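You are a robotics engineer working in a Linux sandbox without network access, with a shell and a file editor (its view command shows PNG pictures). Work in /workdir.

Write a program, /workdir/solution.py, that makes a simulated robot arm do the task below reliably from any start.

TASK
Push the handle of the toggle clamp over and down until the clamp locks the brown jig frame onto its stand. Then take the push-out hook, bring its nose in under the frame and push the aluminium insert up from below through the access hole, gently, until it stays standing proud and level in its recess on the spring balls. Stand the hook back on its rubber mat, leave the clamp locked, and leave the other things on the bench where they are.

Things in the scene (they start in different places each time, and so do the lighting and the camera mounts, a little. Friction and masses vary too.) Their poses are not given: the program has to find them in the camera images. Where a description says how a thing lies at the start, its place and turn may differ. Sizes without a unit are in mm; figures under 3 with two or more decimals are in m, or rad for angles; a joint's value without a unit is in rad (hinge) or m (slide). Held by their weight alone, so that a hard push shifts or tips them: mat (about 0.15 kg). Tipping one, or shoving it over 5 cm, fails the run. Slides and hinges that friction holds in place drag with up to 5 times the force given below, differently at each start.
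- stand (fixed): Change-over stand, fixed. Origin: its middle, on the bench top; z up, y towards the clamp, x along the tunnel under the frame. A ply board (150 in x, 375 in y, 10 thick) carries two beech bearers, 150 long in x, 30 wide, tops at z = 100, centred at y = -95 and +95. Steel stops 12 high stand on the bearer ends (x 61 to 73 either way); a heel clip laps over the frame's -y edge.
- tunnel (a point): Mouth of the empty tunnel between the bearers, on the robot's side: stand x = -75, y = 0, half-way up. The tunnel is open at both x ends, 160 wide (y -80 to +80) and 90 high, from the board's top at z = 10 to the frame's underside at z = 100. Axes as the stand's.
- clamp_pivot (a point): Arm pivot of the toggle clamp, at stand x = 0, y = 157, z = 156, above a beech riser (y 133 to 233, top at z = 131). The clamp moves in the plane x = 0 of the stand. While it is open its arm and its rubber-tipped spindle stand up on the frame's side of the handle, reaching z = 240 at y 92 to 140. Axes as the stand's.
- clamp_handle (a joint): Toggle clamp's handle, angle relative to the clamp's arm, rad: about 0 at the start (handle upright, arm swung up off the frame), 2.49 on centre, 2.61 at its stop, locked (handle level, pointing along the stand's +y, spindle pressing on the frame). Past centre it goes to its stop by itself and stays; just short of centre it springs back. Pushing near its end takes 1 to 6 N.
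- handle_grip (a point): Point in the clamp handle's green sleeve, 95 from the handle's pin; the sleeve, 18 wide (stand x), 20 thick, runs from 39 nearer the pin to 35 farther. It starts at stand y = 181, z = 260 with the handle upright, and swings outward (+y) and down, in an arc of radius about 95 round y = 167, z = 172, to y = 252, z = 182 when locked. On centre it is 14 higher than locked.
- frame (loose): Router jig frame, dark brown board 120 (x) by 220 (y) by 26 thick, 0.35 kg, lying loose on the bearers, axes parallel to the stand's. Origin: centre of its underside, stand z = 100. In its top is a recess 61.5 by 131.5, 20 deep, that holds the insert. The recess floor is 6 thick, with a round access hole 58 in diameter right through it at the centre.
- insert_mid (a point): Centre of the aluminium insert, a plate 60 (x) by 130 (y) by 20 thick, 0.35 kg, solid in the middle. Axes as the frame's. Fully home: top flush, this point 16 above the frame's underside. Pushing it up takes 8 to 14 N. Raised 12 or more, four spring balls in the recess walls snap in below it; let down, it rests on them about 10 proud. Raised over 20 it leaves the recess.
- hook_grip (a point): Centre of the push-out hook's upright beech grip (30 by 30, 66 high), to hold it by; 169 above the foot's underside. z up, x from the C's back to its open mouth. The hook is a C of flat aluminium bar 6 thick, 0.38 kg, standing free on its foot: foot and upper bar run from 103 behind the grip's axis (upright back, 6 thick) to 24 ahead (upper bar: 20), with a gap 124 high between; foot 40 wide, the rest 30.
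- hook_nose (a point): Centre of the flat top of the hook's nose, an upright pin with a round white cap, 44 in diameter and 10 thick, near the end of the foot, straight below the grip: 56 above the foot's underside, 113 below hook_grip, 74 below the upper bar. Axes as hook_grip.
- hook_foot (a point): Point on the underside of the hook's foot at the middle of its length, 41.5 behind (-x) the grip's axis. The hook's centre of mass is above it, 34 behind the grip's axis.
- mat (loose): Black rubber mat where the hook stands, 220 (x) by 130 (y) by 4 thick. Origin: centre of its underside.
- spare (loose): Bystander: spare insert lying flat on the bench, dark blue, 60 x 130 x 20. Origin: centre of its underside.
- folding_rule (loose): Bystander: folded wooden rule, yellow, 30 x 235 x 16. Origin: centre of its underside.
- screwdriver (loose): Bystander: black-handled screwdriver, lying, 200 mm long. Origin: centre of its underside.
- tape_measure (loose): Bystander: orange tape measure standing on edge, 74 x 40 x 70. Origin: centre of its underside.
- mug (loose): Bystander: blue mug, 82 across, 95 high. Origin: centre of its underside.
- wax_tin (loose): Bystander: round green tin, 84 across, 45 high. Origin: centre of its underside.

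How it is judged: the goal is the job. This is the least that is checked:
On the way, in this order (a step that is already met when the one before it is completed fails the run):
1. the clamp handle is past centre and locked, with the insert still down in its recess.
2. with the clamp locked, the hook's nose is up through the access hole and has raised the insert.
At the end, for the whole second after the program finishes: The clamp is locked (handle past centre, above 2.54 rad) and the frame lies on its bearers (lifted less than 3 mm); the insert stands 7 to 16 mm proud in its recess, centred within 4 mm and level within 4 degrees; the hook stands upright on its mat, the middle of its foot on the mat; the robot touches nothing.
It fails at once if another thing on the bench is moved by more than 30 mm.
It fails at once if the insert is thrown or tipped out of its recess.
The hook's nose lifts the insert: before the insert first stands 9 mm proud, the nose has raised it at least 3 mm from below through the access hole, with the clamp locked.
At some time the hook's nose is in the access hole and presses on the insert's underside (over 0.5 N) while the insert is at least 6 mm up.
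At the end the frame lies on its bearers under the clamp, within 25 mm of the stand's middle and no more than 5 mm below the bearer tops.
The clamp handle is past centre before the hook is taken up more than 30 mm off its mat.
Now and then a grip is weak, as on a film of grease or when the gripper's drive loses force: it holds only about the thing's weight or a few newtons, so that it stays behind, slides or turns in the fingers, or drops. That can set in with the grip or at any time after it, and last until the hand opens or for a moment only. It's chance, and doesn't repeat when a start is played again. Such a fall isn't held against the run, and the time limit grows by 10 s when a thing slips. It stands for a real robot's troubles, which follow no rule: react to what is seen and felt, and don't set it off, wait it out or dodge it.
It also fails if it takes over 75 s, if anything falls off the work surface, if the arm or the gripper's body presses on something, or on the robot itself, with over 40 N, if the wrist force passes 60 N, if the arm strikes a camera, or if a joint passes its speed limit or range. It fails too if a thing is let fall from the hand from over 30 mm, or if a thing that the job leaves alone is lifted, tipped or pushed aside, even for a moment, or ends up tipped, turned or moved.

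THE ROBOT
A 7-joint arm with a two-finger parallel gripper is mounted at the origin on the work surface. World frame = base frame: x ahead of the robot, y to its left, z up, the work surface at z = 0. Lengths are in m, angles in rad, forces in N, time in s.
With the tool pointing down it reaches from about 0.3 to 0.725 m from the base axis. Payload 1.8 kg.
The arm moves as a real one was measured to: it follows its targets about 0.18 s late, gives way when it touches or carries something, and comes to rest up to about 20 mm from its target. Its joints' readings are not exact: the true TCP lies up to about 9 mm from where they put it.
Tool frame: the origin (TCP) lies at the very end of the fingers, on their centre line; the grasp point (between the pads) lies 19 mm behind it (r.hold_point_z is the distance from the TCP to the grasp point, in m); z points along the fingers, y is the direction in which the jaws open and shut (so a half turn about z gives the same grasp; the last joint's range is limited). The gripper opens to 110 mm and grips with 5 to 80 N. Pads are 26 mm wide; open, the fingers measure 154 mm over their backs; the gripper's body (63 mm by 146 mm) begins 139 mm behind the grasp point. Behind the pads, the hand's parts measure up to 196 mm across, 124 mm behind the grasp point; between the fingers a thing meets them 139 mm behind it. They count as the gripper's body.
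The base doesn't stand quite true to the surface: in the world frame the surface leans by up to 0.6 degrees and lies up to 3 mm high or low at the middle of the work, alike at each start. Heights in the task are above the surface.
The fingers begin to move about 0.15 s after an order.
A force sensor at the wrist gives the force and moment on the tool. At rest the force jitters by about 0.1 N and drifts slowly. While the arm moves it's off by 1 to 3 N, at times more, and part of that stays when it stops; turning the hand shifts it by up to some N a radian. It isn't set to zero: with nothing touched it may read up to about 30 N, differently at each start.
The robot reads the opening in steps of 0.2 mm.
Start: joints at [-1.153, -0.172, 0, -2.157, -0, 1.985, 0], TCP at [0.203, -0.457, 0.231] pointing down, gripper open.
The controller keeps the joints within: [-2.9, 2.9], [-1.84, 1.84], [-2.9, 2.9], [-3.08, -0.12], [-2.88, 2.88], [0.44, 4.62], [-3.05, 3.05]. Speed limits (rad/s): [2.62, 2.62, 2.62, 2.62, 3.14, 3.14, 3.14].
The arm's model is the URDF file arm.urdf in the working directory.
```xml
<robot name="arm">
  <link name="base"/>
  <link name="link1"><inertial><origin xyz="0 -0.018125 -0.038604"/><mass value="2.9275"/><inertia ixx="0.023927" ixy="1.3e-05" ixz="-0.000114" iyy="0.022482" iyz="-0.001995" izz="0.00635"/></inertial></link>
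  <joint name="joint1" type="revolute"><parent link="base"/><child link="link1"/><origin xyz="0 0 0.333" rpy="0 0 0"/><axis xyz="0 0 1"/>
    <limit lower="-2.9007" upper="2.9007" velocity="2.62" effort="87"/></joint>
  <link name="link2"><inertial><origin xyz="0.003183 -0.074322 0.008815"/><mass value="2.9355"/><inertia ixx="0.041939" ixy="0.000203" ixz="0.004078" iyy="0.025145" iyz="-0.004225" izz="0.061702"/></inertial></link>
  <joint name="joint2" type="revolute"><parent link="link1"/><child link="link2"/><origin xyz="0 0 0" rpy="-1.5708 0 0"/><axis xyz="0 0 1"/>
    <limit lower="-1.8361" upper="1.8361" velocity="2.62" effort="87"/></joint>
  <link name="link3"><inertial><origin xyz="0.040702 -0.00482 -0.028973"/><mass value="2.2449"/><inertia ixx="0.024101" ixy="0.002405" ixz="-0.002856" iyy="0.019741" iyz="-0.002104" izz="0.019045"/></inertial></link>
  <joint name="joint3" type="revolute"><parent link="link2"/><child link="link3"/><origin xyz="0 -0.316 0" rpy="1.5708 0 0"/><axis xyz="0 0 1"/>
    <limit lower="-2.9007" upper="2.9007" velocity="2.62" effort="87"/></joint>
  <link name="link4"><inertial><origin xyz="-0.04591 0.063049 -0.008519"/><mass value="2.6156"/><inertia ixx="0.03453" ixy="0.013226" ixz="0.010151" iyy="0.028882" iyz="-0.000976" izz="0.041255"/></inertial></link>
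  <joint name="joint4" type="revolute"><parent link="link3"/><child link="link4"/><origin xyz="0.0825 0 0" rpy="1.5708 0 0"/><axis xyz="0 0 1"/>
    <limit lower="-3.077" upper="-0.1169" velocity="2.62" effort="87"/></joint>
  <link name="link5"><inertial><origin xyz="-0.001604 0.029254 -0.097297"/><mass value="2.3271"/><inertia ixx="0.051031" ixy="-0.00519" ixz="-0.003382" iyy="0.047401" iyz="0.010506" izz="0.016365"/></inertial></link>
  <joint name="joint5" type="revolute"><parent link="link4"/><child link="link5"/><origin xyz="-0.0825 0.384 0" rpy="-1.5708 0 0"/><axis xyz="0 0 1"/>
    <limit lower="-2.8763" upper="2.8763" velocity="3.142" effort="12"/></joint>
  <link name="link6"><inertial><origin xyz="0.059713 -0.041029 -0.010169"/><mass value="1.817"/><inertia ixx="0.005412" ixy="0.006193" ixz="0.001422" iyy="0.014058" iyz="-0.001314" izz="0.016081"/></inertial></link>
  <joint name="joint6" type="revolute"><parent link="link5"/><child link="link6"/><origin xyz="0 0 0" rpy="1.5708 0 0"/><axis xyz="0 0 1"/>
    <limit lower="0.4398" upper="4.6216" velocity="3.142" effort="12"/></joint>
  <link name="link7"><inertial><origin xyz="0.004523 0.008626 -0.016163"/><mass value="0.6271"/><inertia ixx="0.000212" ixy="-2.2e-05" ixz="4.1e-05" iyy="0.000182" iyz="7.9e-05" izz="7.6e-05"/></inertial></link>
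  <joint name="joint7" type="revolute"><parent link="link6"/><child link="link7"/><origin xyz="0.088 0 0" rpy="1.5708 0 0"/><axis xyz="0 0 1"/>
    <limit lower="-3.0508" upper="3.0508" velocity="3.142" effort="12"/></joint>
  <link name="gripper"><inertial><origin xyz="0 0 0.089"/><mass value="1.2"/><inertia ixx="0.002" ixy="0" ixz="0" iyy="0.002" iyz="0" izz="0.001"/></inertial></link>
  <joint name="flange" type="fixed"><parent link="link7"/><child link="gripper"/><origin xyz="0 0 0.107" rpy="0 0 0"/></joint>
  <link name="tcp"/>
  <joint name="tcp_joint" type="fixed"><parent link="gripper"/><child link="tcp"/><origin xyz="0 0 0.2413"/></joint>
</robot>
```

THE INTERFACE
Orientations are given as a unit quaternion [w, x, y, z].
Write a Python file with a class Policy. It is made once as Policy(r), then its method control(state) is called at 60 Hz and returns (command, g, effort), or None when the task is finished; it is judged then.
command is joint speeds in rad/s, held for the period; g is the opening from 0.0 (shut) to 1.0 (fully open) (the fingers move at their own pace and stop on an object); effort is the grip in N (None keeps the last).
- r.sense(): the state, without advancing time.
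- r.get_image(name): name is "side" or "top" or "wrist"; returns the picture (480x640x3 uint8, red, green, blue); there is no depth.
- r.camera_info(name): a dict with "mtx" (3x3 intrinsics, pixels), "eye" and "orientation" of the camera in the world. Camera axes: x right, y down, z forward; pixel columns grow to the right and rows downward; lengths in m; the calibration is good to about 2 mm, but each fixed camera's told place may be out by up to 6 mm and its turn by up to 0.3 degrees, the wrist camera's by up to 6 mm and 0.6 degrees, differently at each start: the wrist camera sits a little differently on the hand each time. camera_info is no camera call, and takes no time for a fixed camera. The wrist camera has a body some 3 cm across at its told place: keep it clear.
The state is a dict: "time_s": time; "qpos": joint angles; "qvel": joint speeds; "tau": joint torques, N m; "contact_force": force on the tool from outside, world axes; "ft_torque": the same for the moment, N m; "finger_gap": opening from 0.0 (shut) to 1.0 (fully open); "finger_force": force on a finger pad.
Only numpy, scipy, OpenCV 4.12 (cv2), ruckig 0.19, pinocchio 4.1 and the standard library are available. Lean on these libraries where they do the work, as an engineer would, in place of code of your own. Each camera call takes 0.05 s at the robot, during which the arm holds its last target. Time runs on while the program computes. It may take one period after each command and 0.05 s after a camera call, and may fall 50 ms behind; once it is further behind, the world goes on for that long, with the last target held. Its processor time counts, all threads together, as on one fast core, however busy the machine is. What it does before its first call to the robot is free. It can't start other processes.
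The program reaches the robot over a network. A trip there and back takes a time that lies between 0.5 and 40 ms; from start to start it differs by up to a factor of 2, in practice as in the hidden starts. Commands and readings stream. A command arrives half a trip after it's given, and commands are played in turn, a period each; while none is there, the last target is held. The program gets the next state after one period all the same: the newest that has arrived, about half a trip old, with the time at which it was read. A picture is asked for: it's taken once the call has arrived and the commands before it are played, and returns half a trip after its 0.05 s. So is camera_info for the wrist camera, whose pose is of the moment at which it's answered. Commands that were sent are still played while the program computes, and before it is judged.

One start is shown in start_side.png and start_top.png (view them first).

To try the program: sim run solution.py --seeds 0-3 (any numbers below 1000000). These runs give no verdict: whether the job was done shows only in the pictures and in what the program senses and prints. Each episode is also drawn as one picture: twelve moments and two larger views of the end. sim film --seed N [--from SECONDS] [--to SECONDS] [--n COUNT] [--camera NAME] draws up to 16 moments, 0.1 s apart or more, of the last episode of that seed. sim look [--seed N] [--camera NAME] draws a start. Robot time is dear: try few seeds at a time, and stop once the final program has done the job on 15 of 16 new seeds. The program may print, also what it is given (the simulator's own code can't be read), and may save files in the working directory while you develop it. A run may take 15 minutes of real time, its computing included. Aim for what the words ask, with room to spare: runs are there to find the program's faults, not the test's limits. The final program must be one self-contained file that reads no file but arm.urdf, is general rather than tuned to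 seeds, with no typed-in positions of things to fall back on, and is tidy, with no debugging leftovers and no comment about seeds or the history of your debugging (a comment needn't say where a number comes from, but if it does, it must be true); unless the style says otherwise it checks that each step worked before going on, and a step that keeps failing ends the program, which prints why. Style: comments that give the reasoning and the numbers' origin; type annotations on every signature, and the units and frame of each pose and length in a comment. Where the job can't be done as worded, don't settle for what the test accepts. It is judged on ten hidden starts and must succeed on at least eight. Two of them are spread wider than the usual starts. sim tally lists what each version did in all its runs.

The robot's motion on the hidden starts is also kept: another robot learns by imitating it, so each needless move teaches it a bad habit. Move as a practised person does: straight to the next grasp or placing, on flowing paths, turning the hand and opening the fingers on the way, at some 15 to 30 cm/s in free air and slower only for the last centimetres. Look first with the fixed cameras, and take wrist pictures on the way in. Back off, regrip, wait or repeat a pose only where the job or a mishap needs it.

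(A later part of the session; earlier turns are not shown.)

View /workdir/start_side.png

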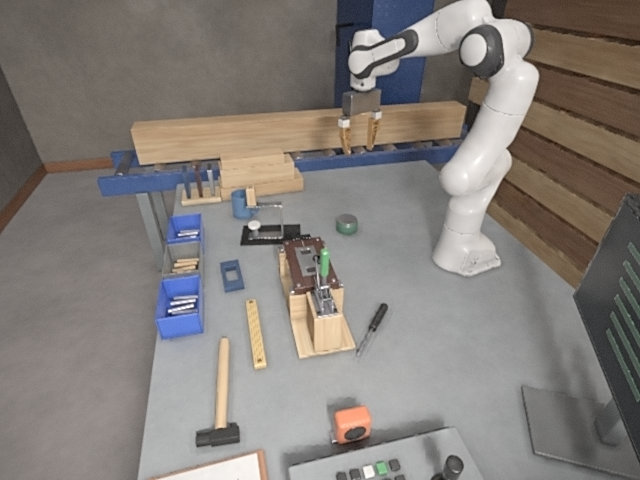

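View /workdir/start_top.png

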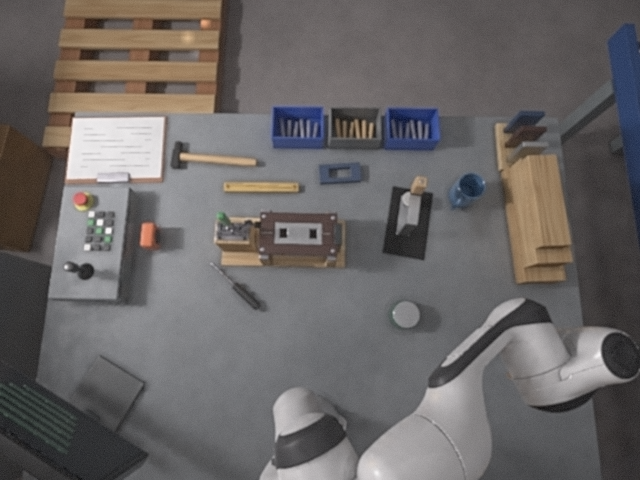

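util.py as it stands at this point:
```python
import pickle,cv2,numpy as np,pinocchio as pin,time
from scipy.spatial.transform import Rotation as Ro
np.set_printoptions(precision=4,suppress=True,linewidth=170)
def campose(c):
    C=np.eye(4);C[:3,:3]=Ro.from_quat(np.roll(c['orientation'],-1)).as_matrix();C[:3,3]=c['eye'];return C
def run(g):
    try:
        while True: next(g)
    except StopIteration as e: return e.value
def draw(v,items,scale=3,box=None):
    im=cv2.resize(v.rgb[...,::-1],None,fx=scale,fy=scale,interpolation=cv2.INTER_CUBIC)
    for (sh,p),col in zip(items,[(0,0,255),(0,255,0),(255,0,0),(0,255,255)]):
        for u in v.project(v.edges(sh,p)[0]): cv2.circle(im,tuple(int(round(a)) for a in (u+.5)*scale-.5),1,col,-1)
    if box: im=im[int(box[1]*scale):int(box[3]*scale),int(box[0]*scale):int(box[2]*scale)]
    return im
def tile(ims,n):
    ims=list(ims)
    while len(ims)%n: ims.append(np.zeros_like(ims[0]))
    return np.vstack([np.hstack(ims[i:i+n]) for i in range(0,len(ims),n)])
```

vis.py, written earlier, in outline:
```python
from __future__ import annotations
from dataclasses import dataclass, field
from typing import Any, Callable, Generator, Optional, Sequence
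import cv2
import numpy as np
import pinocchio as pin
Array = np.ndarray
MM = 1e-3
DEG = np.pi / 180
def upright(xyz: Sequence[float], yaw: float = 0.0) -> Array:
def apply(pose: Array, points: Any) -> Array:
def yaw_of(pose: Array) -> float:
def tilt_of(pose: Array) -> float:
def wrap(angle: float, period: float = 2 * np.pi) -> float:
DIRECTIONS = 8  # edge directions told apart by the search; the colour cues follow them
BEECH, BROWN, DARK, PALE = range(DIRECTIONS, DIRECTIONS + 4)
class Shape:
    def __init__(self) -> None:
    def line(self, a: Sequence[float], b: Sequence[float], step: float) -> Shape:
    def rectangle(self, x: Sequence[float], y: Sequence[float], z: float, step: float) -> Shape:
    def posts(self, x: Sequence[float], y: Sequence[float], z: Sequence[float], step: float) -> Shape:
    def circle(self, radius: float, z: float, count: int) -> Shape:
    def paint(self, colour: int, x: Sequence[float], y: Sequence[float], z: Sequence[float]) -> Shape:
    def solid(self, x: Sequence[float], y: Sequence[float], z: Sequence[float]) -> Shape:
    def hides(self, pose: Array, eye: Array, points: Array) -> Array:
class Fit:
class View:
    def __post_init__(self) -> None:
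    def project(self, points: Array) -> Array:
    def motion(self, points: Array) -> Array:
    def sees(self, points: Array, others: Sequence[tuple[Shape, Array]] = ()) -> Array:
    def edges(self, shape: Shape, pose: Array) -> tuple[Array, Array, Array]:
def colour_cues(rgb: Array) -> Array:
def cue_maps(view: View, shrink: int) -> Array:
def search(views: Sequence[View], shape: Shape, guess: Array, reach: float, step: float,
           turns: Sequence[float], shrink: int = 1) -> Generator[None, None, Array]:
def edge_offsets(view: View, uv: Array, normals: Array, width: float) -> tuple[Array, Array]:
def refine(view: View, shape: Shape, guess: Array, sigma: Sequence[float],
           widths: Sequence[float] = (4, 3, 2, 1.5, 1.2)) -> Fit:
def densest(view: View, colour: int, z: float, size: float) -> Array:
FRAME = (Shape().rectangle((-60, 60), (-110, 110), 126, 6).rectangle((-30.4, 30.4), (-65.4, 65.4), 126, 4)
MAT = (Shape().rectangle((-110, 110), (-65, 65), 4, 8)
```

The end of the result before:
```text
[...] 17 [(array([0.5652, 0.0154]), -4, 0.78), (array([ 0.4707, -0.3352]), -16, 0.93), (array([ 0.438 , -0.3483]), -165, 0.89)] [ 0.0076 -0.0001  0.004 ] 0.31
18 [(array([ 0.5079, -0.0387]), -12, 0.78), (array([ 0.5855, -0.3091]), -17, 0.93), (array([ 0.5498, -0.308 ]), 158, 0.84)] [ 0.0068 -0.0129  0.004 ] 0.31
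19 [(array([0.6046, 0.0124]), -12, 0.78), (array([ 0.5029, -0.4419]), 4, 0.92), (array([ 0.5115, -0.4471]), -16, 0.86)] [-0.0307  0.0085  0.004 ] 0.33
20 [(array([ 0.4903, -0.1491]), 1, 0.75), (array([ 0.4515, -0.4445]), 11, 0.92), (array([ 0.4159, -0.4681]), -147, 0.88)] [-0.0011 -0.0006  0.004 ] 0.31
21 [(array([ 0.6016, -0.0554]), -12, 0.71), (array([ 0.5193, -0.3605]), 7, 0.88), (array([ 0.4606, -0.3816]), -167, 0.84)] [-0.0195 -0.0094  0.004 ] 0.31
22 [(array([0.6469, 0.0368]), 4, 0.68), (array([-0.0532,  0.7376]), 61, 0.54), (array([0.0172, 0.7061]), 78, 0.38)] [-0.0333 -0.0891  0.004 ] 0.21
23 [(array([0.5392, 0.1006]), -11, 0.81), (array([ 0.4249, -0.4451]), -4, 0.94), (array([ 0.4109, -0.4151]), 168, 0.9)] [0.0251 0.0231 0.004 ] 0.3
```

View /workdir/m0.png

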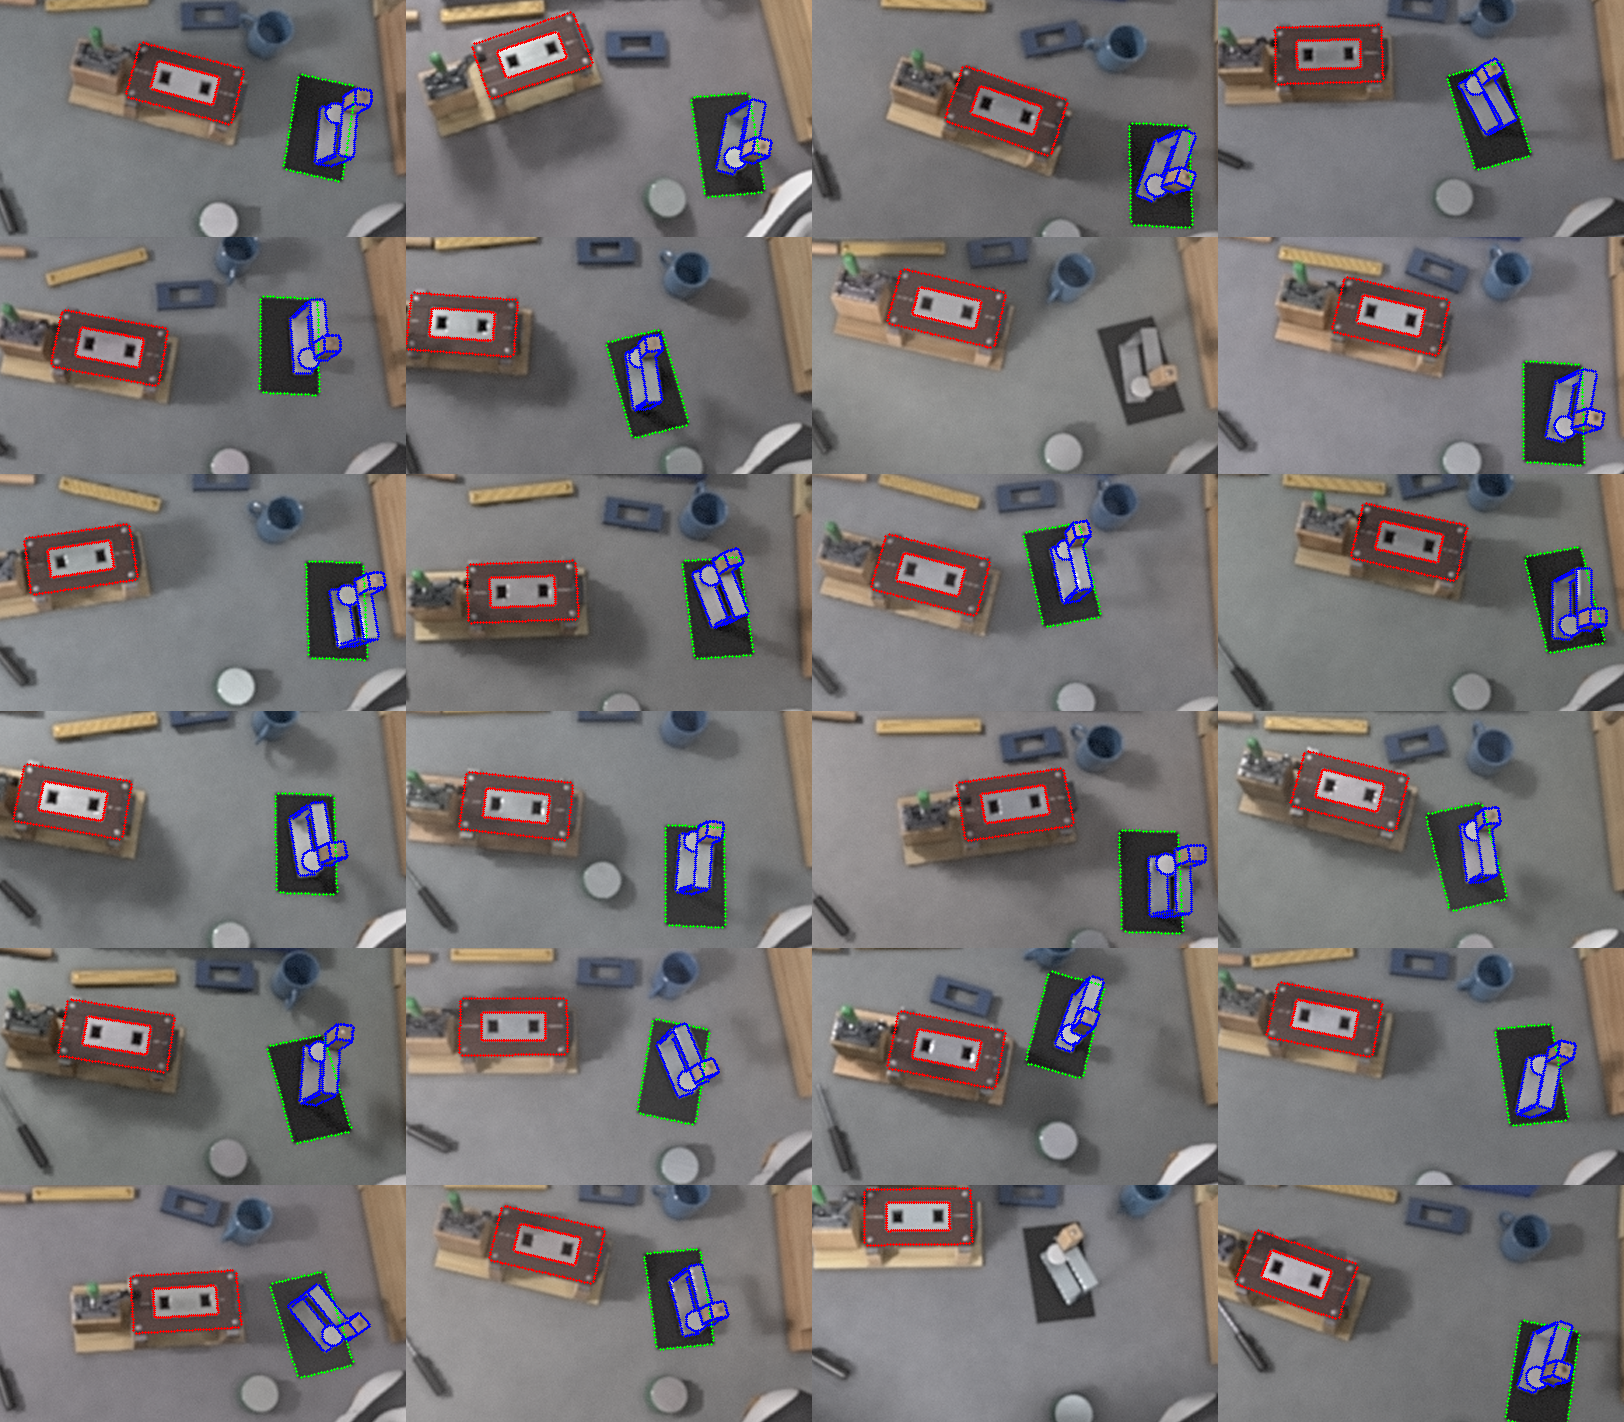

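```bash
cd /workdir; cat > a3.py <<'E'
from util import *; from vis import *
MOUNT=np.array([[0,-0.97826,-0.20738,0.06759],[1,0,0,-0.0173],[0,-0.20738,0.97826,-0.22068],[0,0,0,1]])
def fing(hw=13,g=55):
    s=Shape()
    for k in(-1,1):
        s.line((-hw,k*g,0),(hw,k*g,0),1.5).line((-hw,k*g,0),(-hw,k*g,-60),2.5).line((hw,k*g,0),(hw,k*g,-40),4)
    return s
if __name__=='__main__':
  ims=[];out=[]
  for i in range(24):
    D=pickle.load(open(f'd/s{i}.pkl','rb'))
    v=View(D['wrist'][0],D['wrist'][1]['mtx'],MOUNT)
    F=fing()
    p=run(search([v],F,np.eye(4),.012,.0005,[0]))
    f=refine(v,F,p,(.004,.004,.004,.006,.006,.006),(6,4,3,2,1.5,1.2,1.2))
    print(i,f.pose[:3,3]*1e3,pin.log3(f.pose[:3,:3])/DEG,f.support)
    ims.append(draw(v,[(F,f.pose)],2,(110,230,540,420)))
  cv2.imwrite('m0.png',tile(ims[:8],2))
E
python3 a3.py
```

View /workdir/m0.png

```text
0 [-3.6986  1.1632 -2.0332] [ 0.0911 -0.0337 -0.0226] 0.9509803921568627
1 [-2.2356 -4.296  -1.4325] [-0.0834  0.0057  0.1591] 0.8921568627450981
2 [-5.3249  1.1369  0.0211] [-0.144   0.0018  0.1113] 0.8627450980392157
3 [ 0.5447 -0.1502 -2.7875] [ 0.1877 -0.023  -0.1784] 0.9509803921568627
4 [0.5861 0.0107 3.5979] [ 0.1428 -0.0351 -0.1744] 0.9019607843137255
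5 [3.7495 1.3163 1.5478] [-0.1571  0.033   0.1467] 0.9215686274509803
6 [-0.2631  1.6943 -4.3671] [ 0.1512  0.026  -0.1855] 0.9411764705882353
7 [-0.8619 -1.5639 -2.0656] [-0.1253 -0.0454  0.1054] 0.9019607843137255
8 [-2.3993 -1.8145 -2.1642] [-0.2064  0.0137  0.2367] 0.7843137254901961
9 [ 0.2722  2.39   -2.4088] [-0.2812 -0.0131  0.2398] 0.8725490196078431
10 [-3.778  -4.2432  2.5751] [0.074  0.0138 0.0305] 0.9117647058823529
11 [-4.353   2.5398  1.2503] [-0.0338  0.0266 -0.074 ] 0.9117647058823529
12 [ 2.4684 -0.945  -4.347 ] [-0.0544 -0.0317  0.0228] 0.9411764705882353
13 [ 0.7534  3.391  -3.5112] [-0.139   0.0417  0.0883] 0.9313725490196079
14 [-1.9342  1.1608 -1.127 ] [ 0.0582 -0.0397 -0.1139] 0.8921568627450981
15 [-0.4507 -5.7674 -4.3035] [ 0.0221 -0.0477  0.0093] 0.9019607843137255
16 [-2.6672 -0.8259 -3.7422] [-0.1658 -0.0309  0.0826] 0.9215686274509803
17 [ 2.523  -0.7864 -4.6611] [-0.2501  0.0076  0.2923] 0.9215686274509803
18 [-4.381   0.6728 -4.174 ] [-0.1646 -0.0088  0.2039] 0.8823529411764706
19 [-0.3757 -3.3448 -0.4355] [-0.2039 -0.0003  0.1462] 0.9901960784313726
20 [ 0.4688  0.0894 -2.8595] [ 0.1972  0.0006 -0.1873] 0.9313725490196079
21 [ 2.4176  0.768  -2.0382] [-0.0339  0.0415 -0.0194] 0.9215686274509803
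22 [-1.5394  1.0574  1.3614] [ 0.1003  0.0314 -0.1325] 0.9313725490196079
23 [-3.1021  0.7974 -5.2796] [-0.1042 -0.0159  0.1085] 0.7843137254901961
```

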